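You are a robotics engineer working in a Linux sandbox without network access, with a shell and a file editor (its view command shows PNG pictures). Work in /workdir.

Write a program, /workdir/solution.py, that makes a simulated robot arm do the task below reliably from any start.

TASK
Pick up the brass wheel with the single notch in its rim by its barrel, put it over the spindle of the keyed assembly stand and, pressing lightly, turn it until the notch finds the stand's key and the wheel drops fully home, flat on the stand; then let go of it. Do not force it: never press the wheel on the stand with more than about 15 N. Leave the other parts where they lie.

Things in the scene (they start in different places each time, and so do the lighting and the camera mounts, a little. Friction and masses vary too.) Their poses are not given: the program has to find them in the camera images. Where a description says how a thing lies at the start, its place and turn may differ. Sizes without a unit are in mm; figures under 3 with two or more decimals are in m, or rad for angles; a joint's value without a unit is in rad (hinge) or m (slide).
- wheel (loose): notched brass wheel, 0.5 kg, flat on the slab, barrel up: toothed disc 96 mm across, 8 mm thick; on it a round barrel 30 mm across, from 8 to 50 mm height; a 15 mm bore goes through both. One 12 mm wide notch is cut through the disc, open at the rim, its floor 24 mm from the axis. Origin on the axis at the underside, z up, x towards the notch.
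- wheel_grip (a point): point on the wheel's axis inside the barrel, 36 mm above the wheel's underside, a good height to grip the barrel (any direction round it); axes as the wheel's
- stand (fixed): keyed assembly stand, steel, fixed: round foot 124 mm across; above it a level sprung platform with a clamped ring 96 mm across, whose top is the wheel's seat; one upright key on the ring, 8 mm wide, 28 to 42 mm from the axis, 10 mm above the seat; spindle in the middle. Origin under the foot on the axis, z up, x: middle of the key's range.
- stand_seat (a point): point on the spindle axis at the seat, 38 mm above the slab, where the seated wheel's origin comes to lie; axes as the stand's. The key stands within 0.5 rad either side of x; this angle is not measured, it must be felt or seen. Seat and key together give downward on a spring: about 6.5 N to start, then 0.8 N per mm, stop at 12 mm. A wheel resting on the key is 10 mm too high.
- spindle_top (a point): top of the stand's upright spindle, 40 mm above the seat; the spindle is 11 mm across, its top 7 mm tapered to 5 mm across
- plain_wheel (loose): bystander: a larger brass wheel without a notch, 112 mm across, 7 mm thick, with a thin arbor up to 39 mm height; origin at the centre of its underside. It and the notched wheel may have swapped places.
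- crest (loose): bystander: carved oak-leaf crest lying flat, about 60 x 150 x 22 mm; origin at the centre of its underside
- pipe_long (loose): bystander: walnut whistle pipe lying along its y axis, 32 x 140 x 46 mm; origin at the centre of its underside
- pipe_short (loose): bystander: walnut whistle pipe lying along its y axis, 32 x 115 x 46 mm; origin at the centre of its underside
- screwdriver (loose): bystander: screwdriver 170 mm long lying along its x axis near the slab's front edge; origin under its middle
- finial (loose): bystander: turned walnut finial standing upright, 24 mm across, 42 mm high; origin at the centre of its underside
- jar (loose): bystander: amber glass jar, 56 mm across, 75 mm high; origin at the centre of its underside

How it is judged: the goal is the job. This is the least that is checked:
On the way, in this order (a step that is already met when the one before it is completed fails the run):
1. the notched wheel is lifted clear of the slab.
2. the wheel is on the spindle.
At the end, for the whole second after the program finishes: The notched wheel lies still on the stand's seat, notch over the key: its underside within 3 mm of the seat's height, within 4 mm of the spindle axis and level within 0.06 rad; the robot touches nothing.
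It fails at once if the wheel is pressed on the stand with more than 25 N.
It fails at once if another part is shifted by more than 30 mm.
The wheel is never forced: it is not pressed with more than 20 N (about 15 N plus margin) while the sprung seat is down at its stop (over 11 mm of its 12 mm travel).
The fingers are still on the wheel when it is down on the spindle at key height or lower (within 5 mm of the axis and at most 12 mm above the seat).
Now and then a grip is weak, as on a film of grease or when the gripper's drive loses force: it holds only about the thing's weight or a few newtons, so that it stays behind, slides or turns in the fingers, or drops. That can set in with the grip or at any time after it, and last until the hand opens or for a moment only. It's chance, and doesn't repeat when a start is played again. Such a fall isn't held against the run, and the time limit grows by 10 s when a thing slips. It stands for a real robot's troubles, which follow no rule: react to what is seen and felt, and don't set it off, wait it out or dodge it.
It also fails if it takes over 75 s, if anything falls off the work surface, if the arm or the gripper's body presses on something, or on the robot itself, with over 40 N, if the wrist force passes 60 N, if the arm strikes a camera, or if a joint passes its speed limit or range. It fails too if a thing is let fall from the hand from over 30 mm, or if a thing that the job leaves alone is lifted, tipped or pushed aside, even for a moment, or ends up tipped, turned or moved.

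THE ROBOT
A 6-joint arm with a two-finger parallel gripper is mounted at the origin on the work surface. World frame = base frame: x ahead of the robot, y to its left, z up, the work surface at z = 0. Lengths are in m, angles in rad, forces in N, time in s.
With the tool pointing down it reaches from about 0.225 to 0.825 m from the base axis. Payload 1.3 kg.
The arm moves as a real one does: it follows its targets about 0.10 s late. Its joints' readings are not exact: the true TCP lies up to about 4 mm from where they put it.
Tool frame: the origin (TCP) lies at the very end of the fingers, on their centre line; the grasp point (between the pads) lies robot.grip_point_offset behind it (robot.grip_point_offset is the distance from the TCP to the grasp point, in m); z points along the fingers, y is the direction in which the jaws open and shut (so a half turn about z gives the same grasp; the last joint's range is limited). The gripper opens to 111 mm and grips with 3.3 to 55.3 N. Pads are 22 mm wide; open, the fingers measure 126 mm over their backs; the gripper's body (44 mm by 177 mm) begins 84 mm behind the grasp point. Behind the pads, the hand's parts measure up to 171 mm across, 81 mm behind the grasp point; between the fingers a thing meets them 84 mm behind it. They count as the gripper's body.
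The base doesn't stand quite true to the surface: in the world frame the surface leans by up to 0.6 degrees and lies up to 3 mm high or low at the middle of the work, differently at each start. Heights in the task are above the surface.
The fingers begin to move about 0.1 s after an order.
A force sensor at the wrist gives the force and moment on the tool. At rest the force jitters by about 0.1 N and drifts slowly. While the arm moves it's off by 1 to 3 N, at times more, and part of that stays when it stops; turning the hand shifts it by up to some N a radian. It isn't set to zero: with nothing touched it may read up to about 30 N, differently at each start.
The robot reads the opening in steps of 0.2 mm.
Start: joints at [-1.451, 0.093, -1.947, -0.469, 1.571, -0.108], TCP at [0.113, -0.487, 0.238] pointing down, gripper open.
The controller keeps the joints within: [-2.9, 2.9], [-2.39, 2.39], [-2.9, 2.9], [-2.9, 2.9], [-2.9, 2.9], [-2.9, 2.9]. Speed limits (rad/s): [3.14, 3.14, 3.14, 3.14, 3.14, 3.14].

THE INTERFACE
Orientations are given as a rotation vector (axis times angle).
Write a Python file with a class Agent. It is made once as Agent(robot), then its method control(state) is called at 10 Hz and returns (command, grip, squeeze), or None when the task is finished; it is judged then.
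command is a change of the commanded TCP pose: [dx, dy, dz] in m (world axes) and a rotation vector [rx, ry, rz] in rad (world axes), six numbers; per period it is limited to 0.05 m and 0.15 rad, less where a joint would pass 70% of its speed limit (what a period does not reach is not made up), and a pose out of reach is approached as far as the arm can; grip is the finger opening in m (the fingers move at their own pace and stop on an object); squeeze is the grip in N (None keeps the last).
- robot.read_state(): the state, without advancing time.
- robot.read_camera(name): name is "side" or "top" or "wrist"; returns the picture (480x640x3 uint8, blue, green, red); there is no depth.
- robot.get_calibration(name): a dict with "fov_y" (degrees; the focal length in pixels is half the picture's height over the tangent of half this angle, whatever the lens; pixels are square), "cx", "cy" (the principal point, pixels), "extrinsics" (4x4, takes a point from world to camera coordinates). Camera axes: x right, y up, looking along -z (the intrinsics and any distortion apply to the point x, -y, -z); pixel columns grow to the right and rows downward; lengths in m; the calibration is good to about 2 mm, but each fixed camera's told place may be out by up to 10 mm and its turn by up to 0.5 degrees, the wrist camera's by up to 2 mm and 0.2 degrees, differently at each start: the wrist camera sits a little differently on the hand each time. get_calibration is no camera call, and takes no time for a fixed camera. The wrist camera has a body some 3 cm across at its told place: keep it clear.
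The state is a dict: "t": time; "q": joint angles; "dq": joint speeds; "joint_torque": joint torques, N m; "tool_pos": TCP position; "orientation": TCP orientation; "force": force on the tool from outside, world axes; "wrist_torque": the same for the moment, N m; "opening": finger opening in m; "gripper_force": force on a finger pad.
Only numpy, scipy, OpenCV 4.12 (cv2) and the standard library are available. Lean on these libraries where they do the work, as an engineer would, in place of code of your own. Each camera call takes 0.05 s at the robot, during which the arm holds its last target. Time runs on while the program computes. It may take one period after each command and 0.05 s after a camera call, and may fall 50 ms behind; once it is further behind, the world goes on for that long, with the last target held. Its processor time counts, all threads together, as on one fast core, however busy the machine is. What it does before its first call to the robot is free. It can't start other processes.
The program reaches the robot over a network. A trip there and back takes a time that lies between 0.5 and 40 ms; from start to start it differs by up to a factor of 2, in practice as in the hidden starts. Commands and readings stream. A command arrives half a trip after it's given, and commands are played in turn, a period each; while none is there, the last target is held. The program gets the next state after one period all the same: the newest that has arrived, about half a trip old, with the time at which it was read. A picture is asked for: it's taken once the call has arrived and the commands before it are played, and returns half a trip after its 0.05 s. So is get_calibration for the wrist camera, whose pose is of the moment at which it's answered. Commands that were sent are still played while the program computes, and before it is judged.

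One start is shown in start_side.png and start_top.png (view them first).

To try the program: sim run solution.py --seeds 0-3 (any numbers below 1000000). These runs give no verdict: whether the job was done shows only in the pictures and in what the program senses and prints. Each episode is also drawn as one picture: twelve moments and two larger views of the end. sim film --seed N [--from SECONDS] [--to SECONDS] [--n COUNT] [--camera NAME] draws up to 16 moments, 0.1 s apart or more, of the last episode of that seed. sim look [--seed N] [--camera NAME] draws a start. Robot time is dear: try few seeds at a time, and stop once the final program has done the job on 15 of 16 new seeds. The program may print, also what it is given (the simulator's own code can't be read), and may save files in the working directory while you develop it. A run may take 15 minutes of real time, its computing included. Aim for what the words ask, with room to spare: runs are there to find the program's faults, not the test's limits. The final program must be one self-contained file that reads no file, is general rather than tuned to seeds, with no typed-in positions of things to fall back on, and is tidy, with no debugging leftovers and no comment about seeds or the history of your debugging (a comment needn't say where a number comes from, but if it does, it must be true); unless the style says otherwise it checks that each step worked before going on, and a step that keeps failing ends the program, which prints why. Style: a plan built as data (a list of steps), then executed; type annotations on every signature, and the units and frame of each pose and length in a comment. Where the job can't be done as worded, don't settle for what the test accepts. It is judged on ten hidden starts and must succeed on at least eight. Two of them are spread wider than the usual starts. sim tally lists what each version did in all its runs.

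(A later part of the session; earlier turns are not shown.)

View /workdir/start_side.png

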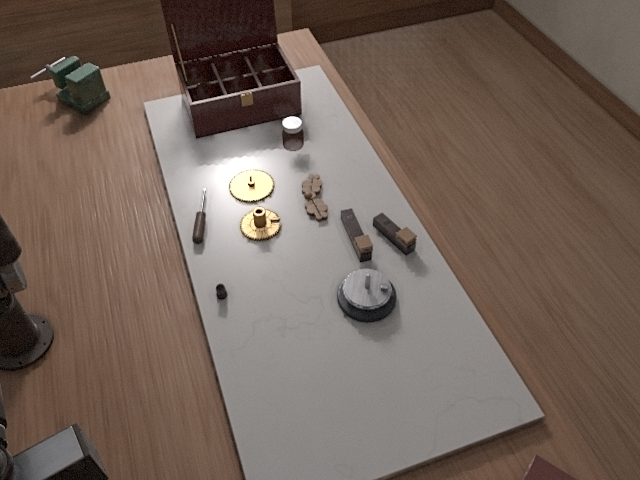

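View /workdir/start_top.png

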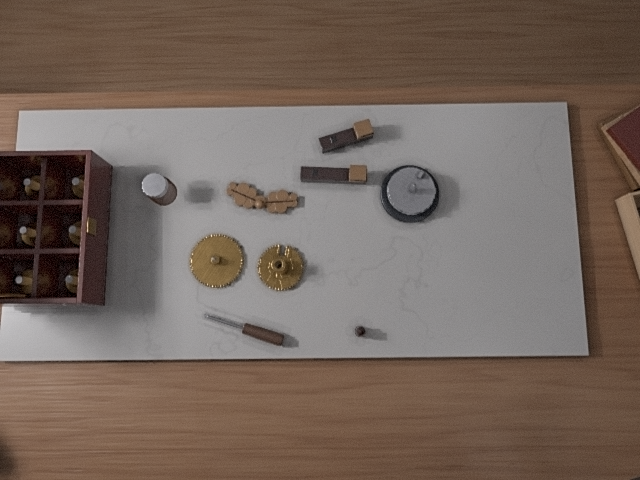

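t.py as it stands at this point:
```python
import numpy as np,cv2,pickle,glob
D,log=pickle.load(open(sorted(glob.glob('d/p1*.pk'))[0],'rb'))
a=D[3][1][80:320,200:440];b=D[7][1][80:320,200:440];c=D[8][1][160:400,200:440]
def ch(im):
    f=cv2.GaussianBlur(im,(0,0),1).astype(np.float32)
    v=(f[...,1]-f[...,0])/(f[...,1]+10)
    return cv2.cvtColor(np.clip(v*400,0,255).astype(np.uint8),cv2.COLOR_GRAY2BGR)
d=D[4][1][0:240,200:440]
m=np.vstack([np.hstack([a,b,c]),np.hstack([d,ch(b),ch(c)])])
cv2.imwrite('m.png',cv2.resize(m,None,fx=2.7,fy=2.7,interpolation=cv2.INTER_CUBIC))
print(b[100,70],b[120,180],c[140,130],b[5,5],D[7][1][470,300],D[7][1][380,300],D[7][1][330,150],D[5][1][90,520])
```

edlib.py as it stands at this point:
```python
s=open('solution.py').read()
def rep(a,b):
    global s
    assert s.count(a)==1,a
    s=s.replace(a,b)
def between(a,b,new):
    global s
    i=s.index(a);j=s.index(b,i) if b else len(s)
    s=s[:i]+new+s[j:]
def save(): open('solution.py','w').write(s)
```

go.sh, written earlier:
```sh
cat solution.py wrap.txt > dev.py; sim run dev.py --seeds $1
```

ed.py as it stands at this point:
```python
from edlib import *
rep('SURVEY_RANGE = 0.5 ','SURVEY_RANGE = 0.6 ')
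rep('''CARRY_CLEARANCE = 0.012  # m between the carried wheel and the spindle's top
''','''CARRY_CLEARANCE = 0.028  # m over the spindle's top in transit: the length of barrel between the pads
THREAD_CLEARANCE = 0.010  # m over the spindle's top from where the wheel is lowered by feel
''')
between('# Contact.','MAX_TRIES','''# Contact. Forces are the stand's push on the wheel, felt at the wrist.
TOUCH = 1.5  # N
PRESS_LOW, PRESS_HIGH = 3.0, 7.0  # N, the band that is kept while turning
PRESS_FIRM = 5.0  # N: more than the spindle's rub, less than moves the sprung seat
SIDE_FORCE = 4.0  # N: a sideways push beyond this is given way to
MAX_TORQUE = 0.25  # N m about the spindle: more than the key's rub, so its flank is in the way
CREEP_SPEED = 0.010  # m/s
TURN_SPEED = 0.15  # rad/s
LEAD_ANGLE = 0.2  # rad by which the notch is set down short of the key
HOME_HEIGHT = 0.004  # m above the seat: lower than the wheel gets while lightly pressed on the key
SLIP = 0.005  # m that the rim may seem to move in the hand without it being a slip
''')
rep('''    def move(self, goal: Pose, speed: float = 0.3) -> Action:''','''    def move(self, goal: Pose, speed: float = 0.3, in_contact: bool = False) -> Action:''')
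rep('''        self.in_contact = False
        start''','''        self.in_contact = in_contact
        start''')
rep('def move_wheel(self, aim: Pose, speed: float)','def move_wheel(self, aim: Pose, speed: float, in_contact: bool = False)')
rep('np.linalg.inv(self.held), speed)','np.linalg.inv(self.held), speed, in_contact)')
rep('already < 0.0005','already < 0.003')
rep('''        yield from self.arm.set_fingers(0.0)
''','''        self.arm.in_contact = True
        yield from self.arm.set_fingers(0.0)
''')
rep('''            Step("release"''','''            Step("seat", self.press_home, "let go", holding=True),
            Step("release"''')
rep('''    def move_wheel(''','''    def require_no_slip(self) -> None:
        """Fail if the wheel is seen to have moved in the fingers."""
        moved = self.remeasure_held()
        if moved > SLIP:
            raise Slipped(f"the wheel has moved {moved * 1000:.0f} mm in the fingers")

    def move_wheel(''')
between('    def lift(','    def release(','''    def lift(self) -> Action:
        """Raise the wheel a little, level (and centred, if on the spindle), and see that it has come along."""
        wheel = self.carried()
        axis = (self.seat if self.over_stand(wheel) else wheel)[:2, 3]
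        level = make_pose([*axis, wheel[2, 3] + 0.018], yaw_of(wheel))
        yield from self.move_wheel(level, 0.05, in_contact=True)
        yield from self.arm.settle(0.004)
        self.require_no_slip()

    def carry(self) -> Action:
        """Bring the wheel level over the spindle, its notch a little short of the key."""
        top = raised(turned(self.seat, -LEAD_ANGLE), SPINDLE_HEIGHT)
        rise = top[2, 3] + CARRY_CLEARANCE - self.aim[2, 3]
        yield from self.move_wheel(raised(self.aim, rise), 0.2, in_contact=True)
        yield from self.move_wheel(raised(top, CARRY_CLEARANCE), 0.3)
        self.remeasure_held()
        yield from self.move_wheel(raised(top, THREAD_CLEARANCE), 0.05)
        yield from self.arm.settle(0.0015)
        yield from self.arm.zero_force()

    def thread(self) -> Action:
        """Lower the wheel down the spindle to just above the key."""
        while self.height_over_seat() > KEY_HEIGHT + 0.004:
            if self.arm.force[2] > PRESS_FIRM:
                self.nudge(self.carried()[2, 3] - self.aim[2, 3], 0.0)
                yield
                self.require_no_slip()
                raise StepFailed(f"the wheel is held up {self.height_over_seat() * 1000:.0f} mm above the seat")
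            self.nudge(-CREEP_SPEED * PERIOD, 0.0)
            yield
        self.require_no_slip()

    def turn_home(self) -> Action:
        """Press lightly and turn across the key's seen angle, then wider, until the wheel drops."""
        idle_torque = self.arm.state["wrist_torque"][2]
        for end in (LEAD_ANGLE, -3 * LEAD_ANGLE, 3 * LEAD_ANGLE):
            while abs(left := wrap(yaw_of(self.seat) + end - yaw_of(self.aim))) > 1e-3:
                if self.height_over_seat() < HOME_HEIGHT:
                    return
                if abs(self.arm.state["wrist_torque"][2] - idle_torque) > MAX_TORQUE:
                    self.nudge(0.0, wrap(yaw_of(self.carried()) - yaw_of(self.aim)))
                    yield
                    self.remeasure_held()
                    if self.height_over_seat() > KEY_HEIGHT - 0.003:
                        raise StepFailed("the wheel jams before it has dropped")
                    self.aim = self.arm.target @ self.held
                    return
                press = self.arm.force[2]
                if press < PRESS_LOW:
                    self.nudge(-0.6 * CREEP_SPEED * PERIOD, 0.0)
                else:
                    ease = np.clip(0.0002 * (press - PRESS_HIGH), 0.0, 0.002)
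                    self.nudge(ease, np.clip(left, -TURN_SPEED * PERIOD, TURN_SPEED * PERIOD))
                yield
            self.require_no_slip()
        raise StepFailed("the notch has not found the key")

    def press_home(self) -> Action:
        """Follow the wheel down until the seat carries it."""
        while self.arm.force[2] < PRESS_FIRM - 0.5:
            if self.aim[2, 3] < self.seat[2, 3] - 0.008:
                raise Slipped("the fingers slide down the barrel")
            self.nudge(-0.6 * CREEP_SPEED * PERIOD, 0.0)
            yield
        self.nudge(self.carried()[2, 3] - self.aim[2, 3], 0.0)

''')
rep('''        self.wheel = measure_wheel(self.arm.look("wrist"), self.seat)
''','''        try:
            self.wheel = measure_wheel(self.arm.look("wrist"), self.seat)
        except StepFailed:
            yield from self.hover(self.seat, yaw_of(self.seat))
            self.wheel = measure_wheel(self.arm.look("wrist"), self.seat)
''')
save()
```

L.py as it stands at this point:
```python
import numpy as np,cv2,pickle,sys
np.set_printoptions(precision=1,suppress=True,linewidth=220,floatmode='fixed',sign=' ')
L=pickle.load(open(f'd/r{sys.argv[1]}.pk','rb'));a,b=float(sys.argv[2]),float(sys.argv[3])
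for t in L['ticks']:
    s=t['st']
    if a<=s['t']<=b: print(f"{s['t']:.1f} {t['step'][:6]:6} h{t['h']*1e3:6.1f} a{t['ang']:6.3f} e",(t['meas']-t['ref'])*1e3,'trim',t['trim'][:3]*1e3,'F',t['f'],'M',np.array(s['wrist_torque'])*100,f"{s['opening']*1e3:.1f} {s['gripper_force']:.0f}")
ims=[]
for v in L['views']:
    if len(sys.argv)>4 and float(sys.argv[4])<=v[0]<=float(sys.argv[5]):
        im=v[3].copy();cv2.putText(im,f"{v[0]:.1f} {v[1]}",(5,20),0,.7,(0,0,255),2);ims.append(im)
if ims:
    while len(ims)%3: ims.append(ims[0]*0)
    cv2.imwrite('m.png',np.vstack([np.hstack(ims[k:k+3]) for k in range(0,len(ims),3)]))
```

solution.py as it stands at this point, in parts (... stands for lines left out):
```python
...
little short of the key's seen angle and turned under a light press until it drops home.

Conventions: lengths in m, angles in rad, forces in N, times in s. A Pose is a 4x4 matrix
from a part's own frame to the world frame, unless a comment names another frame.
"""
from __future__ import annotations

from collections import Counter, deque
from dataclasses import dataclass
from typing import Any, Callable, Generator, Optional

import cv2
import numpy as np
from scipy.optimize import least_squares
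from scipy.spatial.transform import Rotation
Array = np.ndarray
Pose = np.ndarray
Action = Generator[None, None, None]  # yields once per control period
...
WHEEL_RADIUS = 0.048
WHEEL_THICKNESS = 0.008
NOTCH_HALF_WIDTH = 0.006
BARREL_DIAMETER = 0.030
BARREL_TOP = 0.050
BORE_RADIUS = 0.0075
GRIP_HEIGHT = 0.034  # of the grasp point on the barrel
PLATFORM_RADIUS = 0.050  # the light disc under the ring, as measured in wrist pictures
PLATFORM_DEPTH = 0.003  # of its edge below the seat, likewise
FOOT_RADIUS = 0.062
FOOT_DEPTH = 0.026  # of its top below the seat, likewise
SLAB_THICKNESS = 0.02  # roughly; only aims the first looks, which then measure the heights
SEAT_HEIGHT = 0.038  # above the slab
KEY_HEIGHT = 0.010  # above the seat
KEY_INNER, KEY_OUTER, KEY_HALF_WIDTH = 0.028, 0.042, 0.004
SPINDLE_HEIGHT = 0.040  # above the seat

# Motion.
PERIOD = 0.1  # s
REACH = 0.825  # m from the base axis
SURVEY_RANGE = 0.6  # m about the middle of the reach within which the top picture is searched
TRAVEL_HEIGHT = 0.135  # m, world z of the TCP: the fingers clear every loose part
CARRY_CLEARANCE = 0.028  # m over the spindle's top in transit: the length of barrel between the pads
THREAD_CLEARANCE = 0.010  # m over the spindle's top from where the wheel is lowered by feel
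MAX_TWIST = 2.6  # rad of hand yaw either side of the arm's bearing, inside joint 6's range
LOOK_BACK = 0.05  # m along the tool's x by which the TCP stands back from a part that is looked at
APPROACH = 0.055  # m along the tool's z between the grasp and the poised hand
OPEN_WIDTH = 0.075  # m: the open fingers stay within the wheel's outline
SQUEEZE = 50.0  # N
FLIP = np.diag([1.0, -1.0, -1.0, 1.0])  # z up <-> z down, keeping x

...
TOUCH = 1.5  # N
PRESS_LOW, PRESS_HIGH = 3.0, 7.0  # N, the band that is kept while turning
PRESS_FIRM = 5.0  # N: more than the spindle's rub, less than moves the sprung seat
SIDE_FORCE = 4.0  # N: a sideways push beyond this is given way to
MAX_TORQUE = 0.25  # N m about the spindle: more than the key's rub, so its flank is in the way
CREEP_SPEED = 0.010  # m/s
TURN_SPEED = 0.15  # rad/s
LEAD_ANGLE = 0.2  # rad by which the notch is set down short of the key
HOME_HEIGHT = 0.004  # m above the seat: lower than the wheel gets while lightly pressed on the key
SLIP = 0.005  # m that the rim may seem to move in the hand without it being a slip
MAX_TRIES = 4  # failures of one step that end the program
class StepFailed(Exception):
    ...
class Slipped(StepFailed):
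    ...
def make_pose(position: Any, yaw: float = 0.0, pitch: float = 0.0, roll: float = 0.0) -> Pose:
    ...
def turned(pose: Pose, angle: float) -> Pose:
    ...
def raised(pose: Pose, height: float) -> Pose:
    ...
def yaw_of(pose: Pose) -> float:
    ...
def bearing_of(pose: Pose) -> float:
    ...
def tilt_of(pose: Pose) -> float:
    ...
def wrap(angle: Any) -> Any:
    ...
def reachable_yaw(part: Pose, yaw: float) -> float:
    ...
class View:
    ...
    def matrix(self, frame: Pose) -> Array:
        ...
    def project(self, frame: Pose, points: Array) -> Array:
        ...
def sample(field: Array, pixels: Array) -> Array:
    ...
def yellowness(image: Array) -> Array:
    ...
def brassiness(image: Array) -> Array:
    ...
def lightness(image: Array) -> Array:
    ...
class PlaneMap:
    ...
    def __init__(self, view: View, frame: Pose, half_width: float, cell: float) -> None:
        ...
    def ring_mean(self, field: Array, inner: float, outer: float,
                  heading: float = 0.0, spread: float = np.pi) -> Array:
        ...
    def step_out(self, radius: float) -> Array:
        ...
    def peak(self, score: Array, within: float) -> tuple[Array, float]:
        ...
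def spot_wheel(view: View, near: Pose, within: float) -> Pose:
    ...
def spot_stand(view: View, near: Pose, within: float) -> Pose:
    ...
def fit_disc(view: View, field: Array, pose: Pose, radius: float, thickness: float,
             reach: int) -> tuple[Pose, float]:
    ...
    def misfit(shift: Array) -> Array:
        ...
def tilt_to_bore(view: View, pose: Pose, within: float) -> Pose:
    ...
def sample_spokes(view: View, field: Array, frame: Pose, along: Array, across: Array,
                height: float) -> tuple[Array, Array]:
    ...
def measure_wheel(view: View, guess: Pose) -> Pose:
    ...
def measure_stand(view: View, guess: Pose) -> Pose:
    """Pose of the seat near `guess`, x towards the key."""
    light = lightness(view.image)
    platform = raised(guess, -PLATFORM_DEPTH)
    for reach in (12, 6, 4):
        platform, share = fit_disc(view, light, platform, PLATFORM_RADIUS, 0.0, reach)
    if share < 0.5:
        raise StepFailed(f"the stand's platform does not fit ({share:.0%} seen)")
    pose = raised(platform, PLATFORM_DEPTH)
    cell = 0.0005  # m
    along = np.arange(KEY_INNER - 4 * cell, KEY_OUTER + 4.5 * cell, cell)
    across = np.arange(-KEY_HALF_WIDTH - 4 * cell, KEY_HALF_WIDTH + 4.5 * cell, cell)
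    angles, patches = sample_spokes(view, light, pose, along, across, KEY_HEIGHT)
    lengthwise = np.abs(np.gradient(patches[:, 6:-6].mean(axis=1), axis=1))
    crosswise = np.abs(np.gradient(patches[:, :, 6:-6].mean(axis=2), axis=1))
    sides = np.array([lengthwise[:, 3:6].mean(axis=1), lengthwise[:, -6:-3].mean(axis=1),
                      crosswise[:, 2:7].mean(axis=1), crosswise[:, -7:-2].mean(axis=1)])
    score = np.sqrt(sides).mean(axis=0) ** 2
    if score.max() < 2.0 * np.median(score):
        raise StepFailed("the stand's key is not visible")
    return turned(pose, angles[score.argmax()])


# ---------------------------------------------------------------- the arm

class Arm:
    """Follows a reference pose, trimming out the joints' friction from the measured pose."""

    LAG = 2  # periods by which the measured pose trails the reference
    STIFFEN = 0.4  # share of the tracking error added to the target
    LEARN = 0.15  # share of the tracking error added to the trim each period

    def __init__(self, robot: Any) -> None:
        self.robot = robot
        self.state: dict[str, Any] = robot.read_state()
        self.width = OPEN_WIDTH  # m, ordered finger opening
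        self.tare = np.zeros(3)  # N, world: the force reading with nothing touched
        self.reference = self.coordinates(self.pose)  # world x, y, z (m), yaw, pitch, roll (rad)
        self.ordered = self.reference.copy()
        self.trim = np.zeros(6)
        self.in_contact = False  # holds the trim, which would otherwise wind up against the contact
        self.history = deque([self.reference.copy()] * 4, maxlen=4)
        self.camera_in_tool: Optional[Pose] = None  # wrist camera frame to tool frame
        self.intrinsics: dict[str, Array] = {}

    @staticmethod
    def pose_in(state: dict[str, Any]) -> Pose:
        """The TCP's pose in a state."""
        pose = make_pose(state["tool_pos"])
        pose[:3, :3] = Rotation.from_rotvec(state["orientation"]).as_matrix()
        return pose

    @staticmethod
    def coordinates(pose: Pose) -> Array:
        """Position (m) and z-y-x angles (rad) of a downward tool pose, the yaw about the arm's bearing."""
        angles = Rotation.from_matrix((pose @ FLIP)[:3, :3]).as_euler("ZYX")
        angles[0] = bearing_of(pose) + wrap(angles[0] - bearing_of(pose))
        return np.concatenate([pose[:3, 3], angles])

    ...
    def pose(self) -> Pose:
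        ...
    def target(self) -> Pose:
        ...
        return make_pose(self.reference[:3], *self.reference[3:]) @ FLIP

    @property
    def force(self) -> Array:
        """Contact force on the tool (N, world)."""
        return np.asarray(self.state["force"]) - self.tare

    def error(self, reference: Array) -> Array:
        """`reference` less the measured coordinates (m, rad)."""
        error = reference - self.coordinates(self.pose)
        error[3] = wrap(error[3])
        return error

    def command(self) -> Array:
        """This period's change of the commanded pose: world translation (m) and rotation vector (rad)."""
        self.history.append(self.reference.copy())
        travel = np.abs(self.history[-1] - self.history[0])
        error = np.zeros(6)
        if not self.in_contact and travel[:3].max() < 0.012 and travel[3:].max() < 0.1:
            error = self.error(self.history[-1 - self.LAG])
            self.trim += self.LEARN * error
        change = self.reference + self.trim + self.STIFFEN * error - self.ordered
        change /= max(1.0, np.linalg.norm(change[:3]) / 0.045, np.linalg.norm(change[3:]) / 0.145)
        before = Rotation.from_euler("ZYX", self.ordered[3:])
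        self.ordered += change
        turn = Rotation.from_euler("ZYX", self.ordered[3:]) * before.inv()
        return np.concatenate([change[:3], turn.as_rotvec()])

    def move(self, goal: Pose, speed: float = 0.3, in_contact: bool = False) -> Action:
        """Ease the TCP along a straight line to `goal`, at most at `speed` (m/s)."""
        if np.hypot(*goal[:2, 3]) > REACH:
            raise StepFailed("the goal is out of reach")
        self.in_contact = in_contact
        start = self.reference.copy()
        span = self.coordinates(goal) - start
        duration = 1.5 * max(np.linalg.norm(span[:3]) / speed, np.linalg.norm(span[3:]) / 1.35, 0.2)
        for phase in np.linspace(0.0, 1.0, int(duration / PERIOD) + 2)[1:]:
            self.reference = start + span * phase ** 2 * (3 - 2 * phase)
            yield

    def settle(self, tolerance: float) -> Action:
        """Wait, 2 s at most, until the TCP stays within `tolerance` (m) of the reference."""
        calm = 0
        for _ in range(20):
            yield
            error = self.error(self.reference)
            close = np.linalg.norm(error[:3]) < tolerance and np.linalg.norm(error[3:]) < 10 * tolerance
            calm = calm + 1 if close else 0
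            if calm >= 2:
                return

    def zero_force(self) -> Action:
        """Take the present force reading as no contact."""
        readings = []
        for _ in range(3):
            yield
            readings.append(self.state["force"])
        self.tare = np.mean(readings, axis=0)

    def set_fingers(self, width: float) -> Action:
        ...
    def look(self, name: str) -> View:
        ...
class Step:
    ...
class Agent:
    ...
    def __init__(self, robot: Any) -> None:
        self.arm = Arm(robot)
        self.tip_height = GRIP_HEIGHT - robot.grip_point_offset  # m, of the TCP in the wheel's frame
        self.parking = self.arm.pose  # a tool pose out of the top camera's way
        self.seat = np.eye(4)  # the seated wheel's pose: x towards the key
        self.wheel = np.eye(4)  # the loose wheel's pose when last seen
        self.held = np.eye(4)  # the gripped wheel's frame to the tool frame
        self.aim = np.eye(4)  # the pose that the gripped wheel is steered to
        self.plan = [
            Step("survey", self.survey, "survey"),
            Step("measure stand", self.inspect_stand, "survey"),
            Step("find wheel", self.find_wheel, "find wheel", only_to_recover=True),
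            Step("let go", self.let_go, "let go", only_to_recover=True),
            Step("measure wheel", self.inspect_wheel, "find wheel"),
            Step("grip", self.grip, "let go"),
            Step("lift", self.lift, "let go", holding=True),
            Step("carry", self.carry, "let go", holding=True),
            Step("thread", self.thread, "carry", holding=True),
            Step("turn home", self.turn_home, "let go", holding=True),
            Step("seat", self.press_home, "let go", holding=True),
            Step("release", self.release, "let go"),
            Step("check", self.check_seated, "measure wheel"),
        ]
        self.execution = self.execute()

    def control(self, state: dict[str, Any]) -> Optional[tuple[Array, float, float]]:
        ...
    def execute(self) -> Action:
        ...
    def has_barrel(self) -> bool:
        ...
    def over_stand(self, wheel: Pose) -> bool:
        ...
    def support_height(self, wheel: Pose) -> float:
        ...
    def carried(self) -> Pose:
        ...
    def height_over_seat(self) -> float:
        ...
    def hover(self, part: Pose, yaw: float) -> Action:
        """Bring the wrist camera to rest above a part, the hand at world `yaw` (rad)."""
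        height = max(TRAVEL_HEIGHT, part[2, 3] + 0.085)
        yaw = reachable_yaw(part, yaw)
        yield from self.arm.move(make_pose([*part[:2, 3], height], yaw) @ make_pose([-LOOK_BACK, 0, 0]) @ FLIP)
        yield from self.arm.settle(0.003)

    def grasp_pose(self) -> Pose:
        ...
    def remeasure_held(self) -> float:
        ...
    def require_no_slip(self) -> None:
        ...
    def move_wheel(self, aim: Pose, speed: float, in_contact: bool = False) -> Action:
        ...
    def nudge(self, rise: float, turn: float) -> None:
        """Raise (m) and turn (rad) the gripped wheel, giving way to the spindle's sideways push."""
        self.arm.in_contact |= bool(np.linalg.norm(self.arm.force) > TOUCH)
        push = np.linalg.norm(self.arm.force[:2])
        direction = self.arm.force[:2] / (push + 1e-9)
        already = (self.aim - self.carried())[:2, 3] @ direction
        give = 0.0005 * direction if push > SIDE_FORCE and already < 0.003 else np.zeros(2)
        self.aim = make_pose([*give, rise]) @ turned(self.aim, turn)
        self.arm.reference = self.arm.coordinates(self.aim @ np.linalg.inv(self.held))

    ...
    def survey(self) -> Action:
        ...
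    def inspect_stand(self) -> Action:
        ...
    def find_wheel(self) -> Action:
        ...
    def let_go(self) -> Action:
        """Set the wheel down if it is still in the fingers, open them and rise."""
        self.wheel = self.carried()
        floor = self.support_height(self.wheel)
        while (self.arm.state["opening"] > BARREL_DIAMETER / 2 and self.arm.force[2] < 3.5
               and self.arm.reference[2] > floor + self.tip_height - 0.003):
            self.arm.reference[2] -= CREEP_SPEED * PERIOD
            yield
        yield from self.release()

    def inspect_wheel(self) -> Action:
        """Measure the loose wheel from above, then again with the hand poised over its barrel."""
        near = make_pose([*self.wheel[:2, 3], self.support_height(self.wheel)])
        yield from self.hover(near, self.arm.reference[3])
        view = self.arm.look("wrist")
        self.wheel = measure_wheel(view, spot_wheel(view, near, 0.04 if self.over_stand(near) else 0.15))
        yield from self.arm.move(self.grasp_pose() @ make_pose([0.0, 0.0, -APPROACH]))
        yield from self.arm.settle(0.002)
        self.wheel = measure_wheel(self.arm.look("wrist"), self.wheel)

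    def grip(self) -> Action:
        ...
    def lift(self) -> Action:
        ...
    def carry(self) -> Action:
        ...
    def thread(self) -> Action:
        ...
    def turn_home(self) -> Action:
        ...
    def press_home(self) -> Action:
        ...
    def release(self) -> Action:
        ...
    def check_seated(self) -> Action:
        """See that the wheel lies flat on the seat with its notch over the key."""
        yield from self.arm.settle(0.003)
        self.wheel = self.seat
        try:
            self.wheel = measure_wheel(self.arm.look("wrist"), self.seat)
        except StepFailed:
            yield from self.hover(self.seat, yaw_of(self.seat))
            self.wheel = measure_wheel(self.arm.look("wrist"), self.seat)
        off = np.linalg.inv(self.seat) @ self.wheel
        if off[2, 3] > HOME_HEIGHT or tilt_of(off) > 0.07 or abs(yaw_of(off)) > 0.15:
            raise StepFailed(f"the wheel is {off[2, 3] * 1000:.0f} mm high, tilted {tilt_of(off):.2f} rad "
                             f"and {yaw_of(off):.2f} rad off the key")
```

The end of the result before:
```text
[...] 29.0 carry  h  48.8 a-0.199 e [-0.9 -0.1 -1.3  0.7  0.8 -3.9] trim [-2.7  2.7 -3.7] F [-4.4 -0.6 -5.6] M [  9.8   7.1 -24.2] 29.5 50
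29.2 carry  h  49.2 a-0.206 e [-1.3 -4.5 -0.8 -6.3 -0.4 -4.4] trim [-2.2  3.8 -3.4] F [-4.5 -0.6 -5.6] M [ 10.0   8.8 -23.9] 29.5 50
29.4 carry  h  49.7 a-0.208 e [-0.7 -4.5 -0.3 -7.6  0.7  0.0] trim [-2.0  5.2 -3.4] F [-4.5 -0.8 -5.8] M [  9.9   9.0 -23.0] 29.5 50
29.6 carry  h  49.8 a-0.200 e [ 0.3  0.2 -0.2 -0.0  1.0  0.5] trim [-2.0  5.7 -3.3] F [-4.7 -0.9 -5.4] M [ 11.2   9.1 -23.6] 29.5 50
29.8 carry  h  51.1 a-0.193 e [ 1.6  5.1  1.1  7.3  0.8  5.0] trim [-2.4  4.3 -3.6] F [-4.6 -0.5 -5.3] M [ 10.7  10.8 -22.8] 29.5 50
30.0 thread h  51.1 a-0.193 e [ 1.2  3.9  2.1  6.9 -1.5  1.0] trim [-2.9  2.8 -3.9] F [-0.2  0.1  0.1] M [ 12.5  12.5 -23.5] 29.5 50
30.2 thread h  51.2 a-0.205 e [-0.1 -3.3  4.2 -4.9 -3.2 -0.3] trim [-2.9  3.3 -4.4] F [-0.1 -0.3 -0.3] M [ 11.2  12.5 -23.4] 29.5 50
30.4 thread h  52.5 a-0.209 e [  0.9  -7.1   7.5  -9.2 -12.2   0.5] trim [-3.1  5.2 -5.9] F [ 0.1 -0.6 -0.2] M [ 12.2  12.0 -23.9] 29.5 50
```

```bash
cd /workdir; cat > t.py <<'E'
import numpy as np,pickle,glob
np.set_printoptions(precision=1,suppress=True,linewidth=200,floatmode='fixed',sign=' ')
for f in glob.glob('d/r*.pk'):
    T=pickle.load(open(f,'rb'))['ticks']
    th=[t for t in T if t['step']=='thread' and t['h']<.04]
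    if not th: continue
    m=T[0]['meas'];nom=np.array([.113,-.487,.238,-1.451+.108,0,0])
    hv=[t for t in T if t['step']=='thread' and t['h']>.033]
    print(f[2:9],'start-nominal',(m-nom)*1e3,'trim',np.mean([t['trim'] for t in th[:20]],0)*1e3,'max xy err at tip',np.max([np.abs(t['meas']-t['ref'])[:2] for t in hv]+[[0,0]],0)*1e3, T[0]['st']['q'].round(3)[0])
E
python3 t.py
```

```text
r13689. start-nominal [-3.0  3.8 -9.5 -4.2 27.4  1.4] trim [ -3.0   4.0 -10.3  -3.9  28.0   1.1] max xy err at tip [ 1.5  1.1] -1.455
r12121. start-nominal [-3.5  3.7 -9.5 -4.2 27.7 -0.9] trim [ -3.5   3.7 -10.4  -4.5  28.0  -0.8] max xy err at tip [ 0.9  1.2] -1.455
r1042.p start-nominal [ 3.0  3.0 -7.3  4.4 22.2  8.3] trim [ 3.1  3.3 -8.2  4.9 22.7  8.1] max xy err at tip [ 0.7  0.5] -1.446
r26643. start-nominal [-2.3  4.2 -4.2 -4.2 16.3  3.6] trim [-2.3  4.5 -4.9 -4.0 16.4  3.8] max xy err at tip [ 2.2  1.0] -1.455
r74430. start-nominal [-2.9  4.2 -4.1 -3.7 16.5 -0.1] trim [-3.0  4.1 -5.2 -3.9 17.0 -1.0] max xy err at tip [ 1.4  7.8] -1.454
r40116. start-nominal [-2.6  1.8 -1.2 -3.7 10.4 -0.9] trim [-2.6  1.8 -2.1 -3.8 10.8 -0.6] max xy err at tip [ 1.1  1.1] -1.454
r79707. start-nominal [-1.5  4.1 -9.5 -2.5 27.1  4.5] trim [ -1.5   4.0 -10.3  -2.9  27.2   5.0] max xy err at tip [ 1.4  0.9] -1.453
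r16433. start-nominal [ 2.5  2.8 -7.3  3.4 22.2  8.1] trim [ 2.5  3.1 -8.2  3.5 22.7  7.7] max xy err at tip [ 1.4  0.7] -1.447
r83692. start-nominal [ 1.6  2.6 -1.2  1.4  9.6  6.9] trim [ 1.5  2.9 -2.3  1.8 10.3  6.6] max xy err at tip [ 2.5  1.4] -1.449
r57168. start-nominal [-2.8  3.8 -9.5 -3.8 27.4  1.5] trim [ -2.5   4.4 -10.1  -2.9  27.5   1.4] max xy err at tip [ 5.4  7.5] -1.454
r98790. start-nominal [ 0.9  4.5 -9.5  0.8 26.7  8.2] trim [  1.1   4.8 -10.2   1.1  26.8   8.1] max xy err at tip [ 0.9  0.7] -1.45
r45622. start-nominal [ 0.4  2.4 -1.2  0.2  9.8  4.3] trim [ 0.5  2.7 -2.1  0.4 10.3  4.1] max xy err at tip [ 1.0  1.4] -1.45
```

```bash
cd /workdir; cat > ed.py <<'E'
from edlib import *
between('class Arm:','    @staticmethod\n    def pose_in','''class Arm:
    """Steers the TCP by a reference pose and reads the sensors."""

    def __init__(self, robot: Any) -> None:
        self.robot = robot
        self.state: dict[str, Any] = robot.read_state()
        self.width = OPEN_WIDTH  # m, ordered finger opening
        self.tare = np.zeros(3)  # N, world: the force reading with nothing touched
        self.reference = np.array(START)  # world x, y, z (m), yaw, pitch, roll (rad)
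        self.ordered = np.array(START)  # the same, as far as commanded
        self.camera_in_tool: Optional[Pose] = None  # wrist camera frame to tool frame
        self.intrinsics: dict[str, Array] = {}

''')
rep('''REACH = 0.825''','''# The controller's target at the start, which commands add to (the arm itself may sag from it):
# world x, y, z (m) of the TCP and its yaw (joint 1 less joint 6), pitch and roll (rad).
START = (0.113, -0.487, 0.238, -1.343, 0.0, 0.0)
REACH = 0.825''')
between('    def error(','        change /= max','''    def command(self) -> Array:
        """This period's change of the commanded pose: world translation (m) and rotation vector (rad)."""
        change = self.reference - self.ordered
''')
rep(', speed: float = 0.3, in_contact: bool = False)',', speed: float = 0.3)')
rep('''        self.in_contact = in_contact
''','')
rep('''        duration = 1.5 * max(np.linalg.norm(span[:3]) / speed, np.linalg.norm(span[3:]) / 1.35, 0.2)
''','''        wrist_turn = abs(span[3] - (bearing_of(goal) - bearing_of(self.target)))  # rad, of joint 6
        turn = max(np.linalg.norm(span[3:]), wrist_turn)
        duration = 1.5 * max(np.linalg.norm(span[:3]) / speed, turn / SWING_SPEED, 0.25)
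''')
rep('''MAX_TWIST =''','''SWING_SPEED = 1.35  # rad/s of the hand and of joint 6 in free moves
MAX_TWIST =''')
between('    def settle','    def zero_force','''    def settle(self, tolerance: float, periods: int = 2) -> Action:
        """Wait, 3 s at most, until the TCP stays within `tolerance` (m) of the reference for `periods`."""
        calm = 0
        for _ in range(round(3.0 / PERIOD)):
            yield
            calm = calm + 1 if np.linalg.norm((self.pose - self.target)[:3, 3]) < tolerance else 0
            if calm >= periods:
                return

''')
rep(', speed: float, in_contact: bool = False)',', speed: float)')
rep('speed, in_contact)','speed)')
s=s.replace(', in_contact=True','')
rep('''        self.arm.in_contact = True
''','')
rep('''        self.arm.in_contact |= bool(np.linalg.norm(self.arm.force) > TOUCH)
''','')
rep('''TOUCH = 1.5  # N
''','')
rep('Counter, deque','Counter')
rep('self.parking = self.arm.pose','self.parking = self.arm.target')
rep('''        yield from self.arm.settle(0.0015)
        yield from self.arm.zero_force()''','''        yield from self.arm.settle(0.002, 4)
        yield from self.arm.zero_force()''')
rep('settle(0.0015)','settle(0.002)')
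rep('''        yield from self.arm.settle(0.002)
        self.wheel =''','''        yield from self.arm.settle(0.003)
        self.wheel =''')
between('        while (self.arm.state["opening"]','        yield from self.release()','''        landed = min(self.arm.force[2] + PRESS_LOW, PRESS_LOW)  # N
        while (self.arm.state["opening"] > BARREL_DIAMETER / 2 and self.arm.force[2] < landed
               and self.arm.reference[2] > floor + self.tip_height - 0.003):
            self.arm.reference[2] -= CREEP_SPEED * PERIOD
            yield
        self.arm.reference[2] = max(self.arm.reference[2], self.arm.pose[2, 3])
''')
save()
import solution as S
E
python3 ed.py; python3 - <<'E'
s=open('wrap.txt').read().replace("trim=s.arm.trim.copy()","trim=np.zeros(6)");open('wrap.txt','w').write(s)
s=open('L.py').read().replace("'trim',t['trim'][:3]*1e3,","");open('L.py','w').write(s)
E
sh go.sh 13; sh go.sh 10; sh go.sh 34;  python3 L.py 74430 16.5 24 | cut -c1-110 | awk 'NR%2'
```

```text
seed 13: stopped at 13.69 s: the program stopped with an error, or used up its computing time (13.69 s, 0.47 s of it while the program computed)
  peaks (forces smoothed over 0.04 s; joint_speed as a share of its limit): {'wrist_N': 3.76, 'joint_speed': 0.43}
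  printed:
    Traceback (most recent call last):
      File "/workdir/dev.py", line 775, in control
        o=super().control(st)
      File "/workdir/dev.py", line 499, in control
        next(self.execution)
        ~~~~^^^^^^^^^^^^^^^^
      File "/workdir/dev.py", line 512, in execute
        for _ in step.action():
                 ~~~~~~~~~~~^^
      File "/workdir/dev.py", line 663, in lift
        yield from self.move_wheel(level, 0.05, in_contact=True)
                   ~~~~~~~~~~~~~~~^^^^^^^^^^^^^^^^^^^^^^^^^^^^^^
    TypeError: Agent.move_wheel() got an unexpected keyword argument 'in_contact'
     3.9 stand [ 574.5 -118.5   59.5] [-0.62  0.    0.  ]
     5.1 stand [ 573.7 -118.    59.6] [-0.611  0.     0.   ]
     7.4 measure wheel wheel [433.7 166.8  20.5] [1.922 0.    0.   ] tool [  49.   -16.4 -115.7] [2.739 0.    0.001]
     10.9 measure wheel wheel [437.  166.5  21. ] [1.916 0.    0.   ] tool [ -1.4  -3.1 -77.4] [-0.01  0.   -0.  ]
     13.7 grip wheel [437.8 166.3  22.1] [ 1.919 -0.     0.   ] tool [ -0.2  -1.  -21.9] [ 0.003 -0.001 -0.   ]
seed 13 drawn, picture: /workdir/pics/film_21_13.png
1 run
seed 10: stopped at 12.60 s: the program stopped with an error, or used up its computing time (12.6 s, 0.41 s of it while the program computed)
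  peaks (forces smoothed over 0.04 s; joint_speed as a share of its limit): {'wrist_N': 2.27, 'joint_speed': 0.42}
  printed:
    Traceback (most recent call last):
      File "/workdir/dev.py", line 775, in control
        o=super().control(st)
      File "/workdir/dev.py", line 499, in control
        next(self.execution)
        ~~~~^^^^^^^^^^^^^^^^
      File "/workdir/dev.py", line 512, in execute
        for _ in step.action():
                 ~~~~~~~~~~~^^
      File "/workdir/dev.py", line 663, in lift
        yield from self.move_wheel(level, 0.05, in_contact=True)
                   ~~~~~~~~~~~~~~~^^^^^^^^^^^^^^^^^^^^^^^^^^^^^^
    TypeError: Agent.move_wheel() got an unexpected keyword argument 'in_contact'
     3.2 stand [ 556.8 -353.4   59.1] [-0.271  0.     0.   ]
     4.0 stand [ 556.4 -353.6   58.9] [-0.271  0.     0.   ]
     6.9 measure wheel wheel [508.  145.2  20.2] [1.764 0.    0.   ] tool [  52.1   -0.2 -115.4] [2.234 0.    0.   ]
     9.8 measure wheel wheel [508.3 139.2  20.1] [1.758 0.    0.   ] tool [ -6.6   0.4 -77.9] [-0.01  -0.    -0.001]
     12.6 grip wheel [506.9 139.3  21.8] [ 1.761 -0.    -0.   ] tool [  0.5   1.5 -21.6] [ 0.004 -0.     0.001]
seed 10 drawn, picture: /workdir/pics/film_22_10.png
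1 run
seed 34: stopped at 13.84 s: the program stopped with an error, or used up its computing time (13.84 s, 0.41 s of it while the program computed)
  peaks (forces smoothed over 0.04 s; joint_speed as a share of its limit): {'wrist_N': 1.63, 'joint_speed': 0.42}
  printed:
    Traceback (most recent call last):
      File "/workdir/dev.py", line 775, in control
        o=super().control(st)
      File "/workdir/dev.py", line 499, in control
        next(self.execution)
        ~~~~^^^^^^^^^^^^^^^^
      File "/workdir/dev.py", line 512, in execute
        for _ in step.action():
                 ~~~~~~~~~~~^^
      File "/workdir/dev.py", line 663, in lift
        yield from self.move_wheel(level, 0.05, in_contact=True)
                   ~~~~~~~~~~~~~~~^^^^^^^^^^^^^^^^^^^^^^^^^^^^^^
    TypeError: Agent.move_wheel() got an unexpected keyword argument 'in_contact'
     3.7 stand [505.2 -63.1  56.9] [0.105 0.    0.   ]
     4.5 stand [505.  -63.1  57.1] [0.105 0.    0.   ]
     6.9 measure wheel wheel [554.9 381.5  17.5] [-2.874  0.     0.   ] tool [  52.2   10.6 -118. ] [-2.781 -0.     0.001]
     11.1 measure wheel wheel [559.6 379.8  18.1] [-2.858  0.     0.   ] tool [ -5.1   2.  -77.1] [ 0.221  0.001 -0.   ]
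     13.8 grip wheel [559.2 379.4  19.5] [-2.856  0.     0.   ] tool [  0.4   0.5 -21.8] [ 0.231 -0.     0.001]
seed 34 drawn, picture: /workdir/pics/film_23_34.png
1 run
16.5 let go h -42.5 a 2.532 e [ 0.8 -0.1  0.3 -2.5 -0.7 -2.7] F [-0.0  0.1 -0.1] M [-8.5 -4.2 22.0] 74.9 0
16.7 let go h -42.8 a 2.532 e [ 0.4 -0.2 -4.0 -2.0 -0.9 -1.2] F [ 0.2 -0.0 -0.1] M [-8.0 -3.8 23.0] 74.9 0
16.9 let go h -43.7 a 2.532 e [ -3.6  -1.3 -28.3  -1.7  -2.4  14.6] F [ 0.3 -0.5 -0.9] M [-9.0 -1.2 22.4] 74.9
17.1 let go h -22.4 a 2.533 e [ -4.5  -1.5 -30.4  -1.5  -2.5  14.5] F [-0.4 -0.3 -0.2] M [-7.8 -4.8 21.6] 74.9
17.3 measur h   1.0 a 2.533 e [ -6.5   6.2 -15.5  -1.4  -2.2  11.3] F [ 0.4  0.2  0.7] M [-7.9 -4.8 22.4] 74.9
17.5 measur h  13.2 a 2.537 e [-14.9  32.4 -22.3   3.0  -3.5   9.1] F [-0.8  0.7 -0.6] M [ 0.0 -0.6 22.5] 74.9
17.7 measur h  32.5 a 2.533 e [-4.5  9.4 -7.4 -1.4  0.8  2.9] F [ 0.4 -0.4  0.3] M [-7.7 -5.3 23.7] 74.9 0
17.9 measur h  38.8 a 2.530 e [-0.6 -0.5 -1.0 -3.7 -2.9  1.8] F [-0.6 -0.4 -0.3] M [-7.8 -3.1 22.0] 74.9 0
18.1 measur h  40.0 a 2.537 e [-0.3  1.0  0.2  2.5 -2.8  0.2] F [ 0.1 -0.3 -0.0] M [-9.2 -4.3 23.0] 74.9 0
18.5 measur h  40.5 a 2.532 e [  5.8 -23.9  18.6   0.2  -1.3  -3.0] F [-0.1 -0.5 -0.7] M [-9.5 -2.0 21.3] 74.9
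18.7 measur h  28.9 a 2.525 e [ 10.9 -28.2  24.8  -5.1   1.5 -14.0] F [ 0.1 -1.0 -1.4] M [-9.4 -1.6 21.0] 74.9
18.9 measur h   9.8 a 2.531 e [  3.2   0.1   5.8   1.5  -5.2 -10.0] F [ 0.1 -0.0 -0.8] M [-8.8 -4.8 22.0] 74.9
19.1 measur h   3.4 a 2.529 e [-0.2  0.9 -0.6 -0.5 -1.4 -0.1] F [-0.2 -0.1 -0.3] M [-7.0 -0.3 22.0] 74.9 0
19.4 grip   h  15.9 a 2.528 e [-0.5  0.4 -1.1  1.0  0.3  1.1] F [ 0.1  0.0 -0.1] M [-8.3 -3.6 22.3] 74.9 0
19.6 grip   h  15.6 a 2.528 e [-0.9  0.2 -0.7  1.1  0.2  2.8] F [-0.0 -0.0  0.0] M [-8.1 -4.1 23.0] 74.9 0
19.8 grip   h  15.6 a 2.527 e [-0.8 -0.0  4.4 -0.3  0.2  3.0] F [-0.1 -0.1  0.2] M [-8.1 -4.4 21.8] 74.9 0
20.0 grip   h  13.7 a 2.526 e [ 1.7  0.2 11.2 -1.6  0.9 -5.4] F [-0.2  0.3  0.2] M [-8.0 -3.7 21.7] 74.9 0
20.2 grip   h   2.1 a 2.527 e [-0.3 -0.1 10.3 -1.7 -0.2  1.6] F [-0.4 -0.2  0.1] M [-8.5 -2.9 21.9] 74.9 0
20.4 grip   h  -8.3 a 2.528 e [ 0.0 -0.1 11.0 -2.0 -0.1  0.8] F [ 0.1 -0.5 -0.2] M [-8.3 -4.0 22.3] 74.9 0
20.6 grip   h -19.5 a 2.529 e [-0.1 -0.1  9.7 -1.8 -0.1  1.2] F [-0.1 -0.2 -0.2] M [-8.3 -4.2 22.5] 74.9 0
20.8 grip   h -29.4 a 2.531 e [-0.1 -0.2  6.9 -1.5 -0.1  1.3] F [-0.3  0.4 -0.0] M [-7.8 -4.5 22.1] 74.9 0
21.0 grip   h -36.4 a 2.531 e [-0.1 -0.2  2.6 -0.8 -0.3  0.7] F [ 0.0 -0.2 -0.2] M [-7.4 -3.6 21.5] 74.9 0
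21.2 grip   h -39.2 a 2.532 e [-0.1 -0.1 -0.3 -0.3 -0.2  0.3] F [ 0.0  0.0 -0.0] M [-8.2 -3.3 22.2] 74.9 0
21.4 grip   h -39.3 a 2.532 e [-0.0 -0.1 -0.3 -0.3 -0.2  0.0] F [-0.1  0.0  0.1] M [-8.6 -3.5 22.4] 74.9 0
21.6 grip   h -39.3 a 2.532 e [ 0.0 -0.1 -0.3 -0.3 -0.2 -0.0] F [-0.0  0.0  0.0] M [-8.2 -3.1 22.6] 52.6 0
21.8 grip   h -39.5 a 2.532 e [-0.2 -0.2 -0.5 -0.4 -0.0  0.3] F [ 0.6  0.1  0.3] M [ -6.1 -14.9  23.1] 29.5 50
22.0 lift   h -37.4 a 2.530 e [-0.2 -0.2 -1.8 -0.4  0.1  0.5] F [ 0.4  0.0 -0.4] M [-8.0 -7.8 22.3] 29.5 50
22.4 lift   h -37.5 a 2.530 e [-0.1 -0.1 -9.2 -0.2 -0.1  0.9] F [ 1.2  0.3  0.0] M [ -3.0 -26.6  22.3] 29.5 50
22.6 lift   h -35.8 a 2.530 e [ -5.8  -1.4 -15.1  -0.1  -2.5  19.7] F [-1.1 -0.0 -6.5] M [-10.0   7.9  21.8] 2
22.8 lift   h -25.2 a 2.531 e [-3.7 -0.8 -5.7  0.0 -1.4  9.7] F [ 0.1  0.3 -5.4] M [-8.9 -5.1 22.7] 29.5 50
23.0 carry  h -20.4 a 2.532 e [-1.5 -0.2 -6.4  0.1 -1.0  3.7] F [-0.0  0.1 -5.5] M [-6.0 -4.1 22.3] 29.5 50
23.3 carry  h -15.1 a 2.532 e [ -1.5  -0.3 -30.3   0.6  -0.7   5.0] F [ 0.7 -0.1 -7.6] M [-5.3 -4.4 22.3] 29.5
23.5 carry  h  13.0 a 2.532 e [ -0.7  -0.3 -37.7   0.8  -0.1   2.5] F [-0.1 -0.6 -5.9] M [-8.5 -5.8 22.8] 29.5
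23.7 carry  h  48.3 a 2.531 e [ -0.3  -0.3 -19.7   0.9   0.2  -0.8] F [-0.1 -0.5 -5.1] M [-8.6 -2.8 21.8] 29.5
23.9 carry  h  67.0 a 2.530 e [-1.7  3.2 -1.0 32.3  0.1 -2.2] F [-0.5 -0.3 -4.8] M [-6.6 -2.0 22.7] 29.5 50
```

```bash
cd /workdir; sed -i 's/, in_contact=True//' solution.py; grep -n "in_contact\|trim\|TOUCH\|deque\|\.error(" solution.py; python3 -m pyflakes solution.py 2>&1 | head -3; sh go.sh 13 | tail -9;  python3 L.py 74430 17.5 24 | cut -c1-110 | awk 'NR%2'
```

```text
     13.6 grip wheel [437.9 166.3  22.1] [ 1.921 -0.     0.   ] tool [ -0.2  -1.  -21.5] [ 0.001 -0.001 -0.   ]
     14.6 lift wheel [436.6 166.4  40.1] [ 1.921 -0.001  0.003] tool [  0.2  -1.  -21.1] [ 0.001 -0.001 -0.   ]
     18.5 carry wheel [ 572.4 -122.   130.1] [-0.817 -0.004  0.001] tool [  0.   -0.9 -21.5] [ 0.005 -0.001 -0.   ]
     23.8 thread wheel [ 573.6 -118.3   72.7] [-0.807  0.    -0.   ] tool [  0.   -1.  -21.2] [ 0.009 -0.001 -0.   ]
     29.5 check wheel [ 575.5 -118.2   58.9] [-0.62  0.    0.  ] tool [  2.3  -0.  -76.3] [ 0.004 -0.003  0.   ]
    29.5 s: the wheel is home.
    log 81554 maxF 7.9 max Fz 7.8
seed 13 drawn, picture: /workdir/pics/film_24_13.png
1 run
17.5 measur h  13.2 a 2.537 e [-14.9  32.4 -22.3   3.0  -3.5   9.1] F [-0.8  0.7 -0.6] M [ 0.0 -0.6 22.5] 74.9
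17.7 measur h  32.5 a 2.533 e [-4.5  9.4 -7.4 -1.4  0.8  2.9] F [ 0.4 -0.4  0.3] M [-7.7 -5.3 23.7] 74.9 0
17.9 measur h  38.8 a 2.530 e [-0.6 -0.5 -1.0 -3.7 -2.9  1.8] F [-0.6 -0.4 -0.3] M [-7.8 -3.1 22.0] 74.9 0
18.1 measur h  40.0 a 2.537 e [-0.3  1.0  0.2  2.5 -2.8  0.2] F [ 0.1 -0.3 -0.0] M [-9.2 -4.3 23.0] 74.9 0
18.5 measur h  40.5 a 2.532 e [  5.8 -23.9  18.6   0.2  -1.3  -3.0] F [-0.1 -0.5 -0.7] M [-9.5 -2.0 21.3] 74.9
18.7 measur h  28.9 a 2.525 e [ 10.9 -28.2  24.8  -5.1   1.5 -14.0] F [ 0.1 -1.0 -1.4] M [-9.4 -1.6 21.0] 74.9
18.9 measur h   9.8 a 2.531 e [  3.2   0.1   5.8   1.5  -5.2 -10.0] F [ 0.1 -0.0 -0.8] M [-8.8 -4.8 22.0] 74.9
19.1 measur h   3.4 a 2.529 e [-0.2  0.9 -0.6 -0.5 -1.4 -0.1] F [-0.2 -0.1 -0.3] M [-7.0 -0.3 22.0] 74.9 0
19.4 grip   h  15.9 a 2.528 e [-0.5  0.4 -1.1  1.0  0.3  1.1] F [ 0.1  0.0 -0.1] M [-8.3 -3.6 22.3] 74.9 0
19.6 grip   h  15.6 a 2.528 e [-0.9  0.2 -0.7  1.1  0.2  2.8] F [-0.0 -0.0  0.0] M [-8.1 -4.1 23.0] 74.9 0
19.8 grip   h  15.6 a 2.527 e [-0.8 -0.0  4.4 -0.3  0.2  3.0] F [-0.1 -0.1  0.2] M [-8.1 -4.4 21.8] 74.9 0
20.0 grip   h  13.7 a 2.526 e [ 1.7  0.2 11.2 -1.6  0.9 -5.4] F [-0.2  0.3  0.2] M [-8.0 -3.7 21.7] 74.9 0
20.2 grip   h   2.1 a 2.527 e [-0.3 -0.1 10.3 -1.7 -0.2  1.6] F [-0.4 -0.2  0.1] M [-8.5 -2.9 21.9] 74.9 0
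20.4 grip   h  -8.3 a 2.528 e [ 0.0 -0.1 11.0 -2.0 -0.1  0.8] F [ 0.1 -0.5 -0.2] M [-8.3 -4.0 22.3] 74.9 0
20.6 grip   h -19.5 a 2.529 e [-0.1 -0.1  9.7 -1.8 -0.1  1.2] F [-0.1 -0.2 -0.2] M [-8.3 -4.2 22.5] 74.9 0
20.8 grip   h -29.4 a 2.531 e [-0.1 -0.2  6.9 -1.5 -0.1  1.3] F [-0.3  0.4 -0.0] M [-7.8 -4.5 22.1] 74.9 0
21.0 grip   h -36.4 a 2.531 e [-0.1 -0.2  2.6 -0.8 -0.3  0.7] F [ 0.0 -0.2 -0.2] M [-7.4 -3.6 21.5] 74.9 0
21.2 grip   h -39.2 a 2.532 e [-0.1 -0.1 -0.3 -0.3 -0.2  0.3] F [ 0.0  0.0 -0.0] M [-8.2 -3.3 22.2] 74.9 0
21.4 grip   h -39.3 a 2.532 e [-0.0 -0.1 -0.3 -0.3 -0.2  0.0] F [-0.1  0.0  0.1] M [-8.6 -3.5 22.4] 74.9 0
21.6 grip   h -39.3 a 2.532 e [ 0.0 -0.1 -0.3 -0.3 -0.2 -0.0] F [-0.0  0.0  0.0] M [-8.2 -3.1 22.6] 52.6 0
21.8 grip   h -39.5 a 2.532 e [-0.2 -0.2 -0.5 -0.4 -0.0  0.3] F [ 0.6  0.1  0.3] M [ -6.1 -14.9  23.1] 29.5 50
22.0 lift   h -37.4 a 2.530 e [-0.2 -0.2 -1.8 -0.4  0.1  0.5] F [ 0.4  0.0 -0.4] M [-8.0 -7.8 22.3] 29.5 50
22.4 lift   h -37.5 a 2.530 e [-0.1 -0.1 -9.2 -0.2 -0.1  0.9] F [ 1.2  0.3  0.0] M [ -3.0 -26.6  22.3] 29.5 50
22.6 lift   h -35.8 a 2.530 e [ -5.8  -1.4 -15.1  -0.1  -2.5  19.7] F [-1.1 -0.0 -6.5] M [-10.0   7.9  21.8] 2
22.8 lift   h -25.2 a 2.531 e [-3.7 -0.8 -5.7  0.0 -1.4  9.7] F [ 0.1  0.3 -5.4] M [-8.9 -5.1 22.7] 29.5 50
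23.0 carry  h -20.4 a 2.532 e [-1.5 -0.2 -6.4  0.1 -1.0  3.7] F [-0.0  0.1 -5.5] M [-6.0 -4.1 22.3] 29.5 50
23.3 carry  h -15.1 a 2.532 e [ -1.5  -0.3 -30.3   0.6  -0.7   5.0] F [ 0.7 -0.1 -7.6] M [-5.3 -4.4 22.3] 29.5
23.5 carry  h  13.0 a 2.532 e [ -0.7  -0.3 -37.7   0.8  -0.1   2.5] F [-0.1 -0.6 -5.9] M [-8.5 -5.8 22.8] 29.5
23.7 carry  h  48.3 a 2.531 e [ -0.3  -0.3 -19.7   0.9   0.2  -0.8] F [-0.1 -0.5 -5.1] M [-8.6 -2.8 21.8] 29.5
23.9 carry  h  67.0 a 2.530 e [-1.7  3.2 -1.0 32.3  0.1 -2.2] F [-0.5 -0.3 -4.8] M [-6.6 -2.0 22.7] 29.5 50
```

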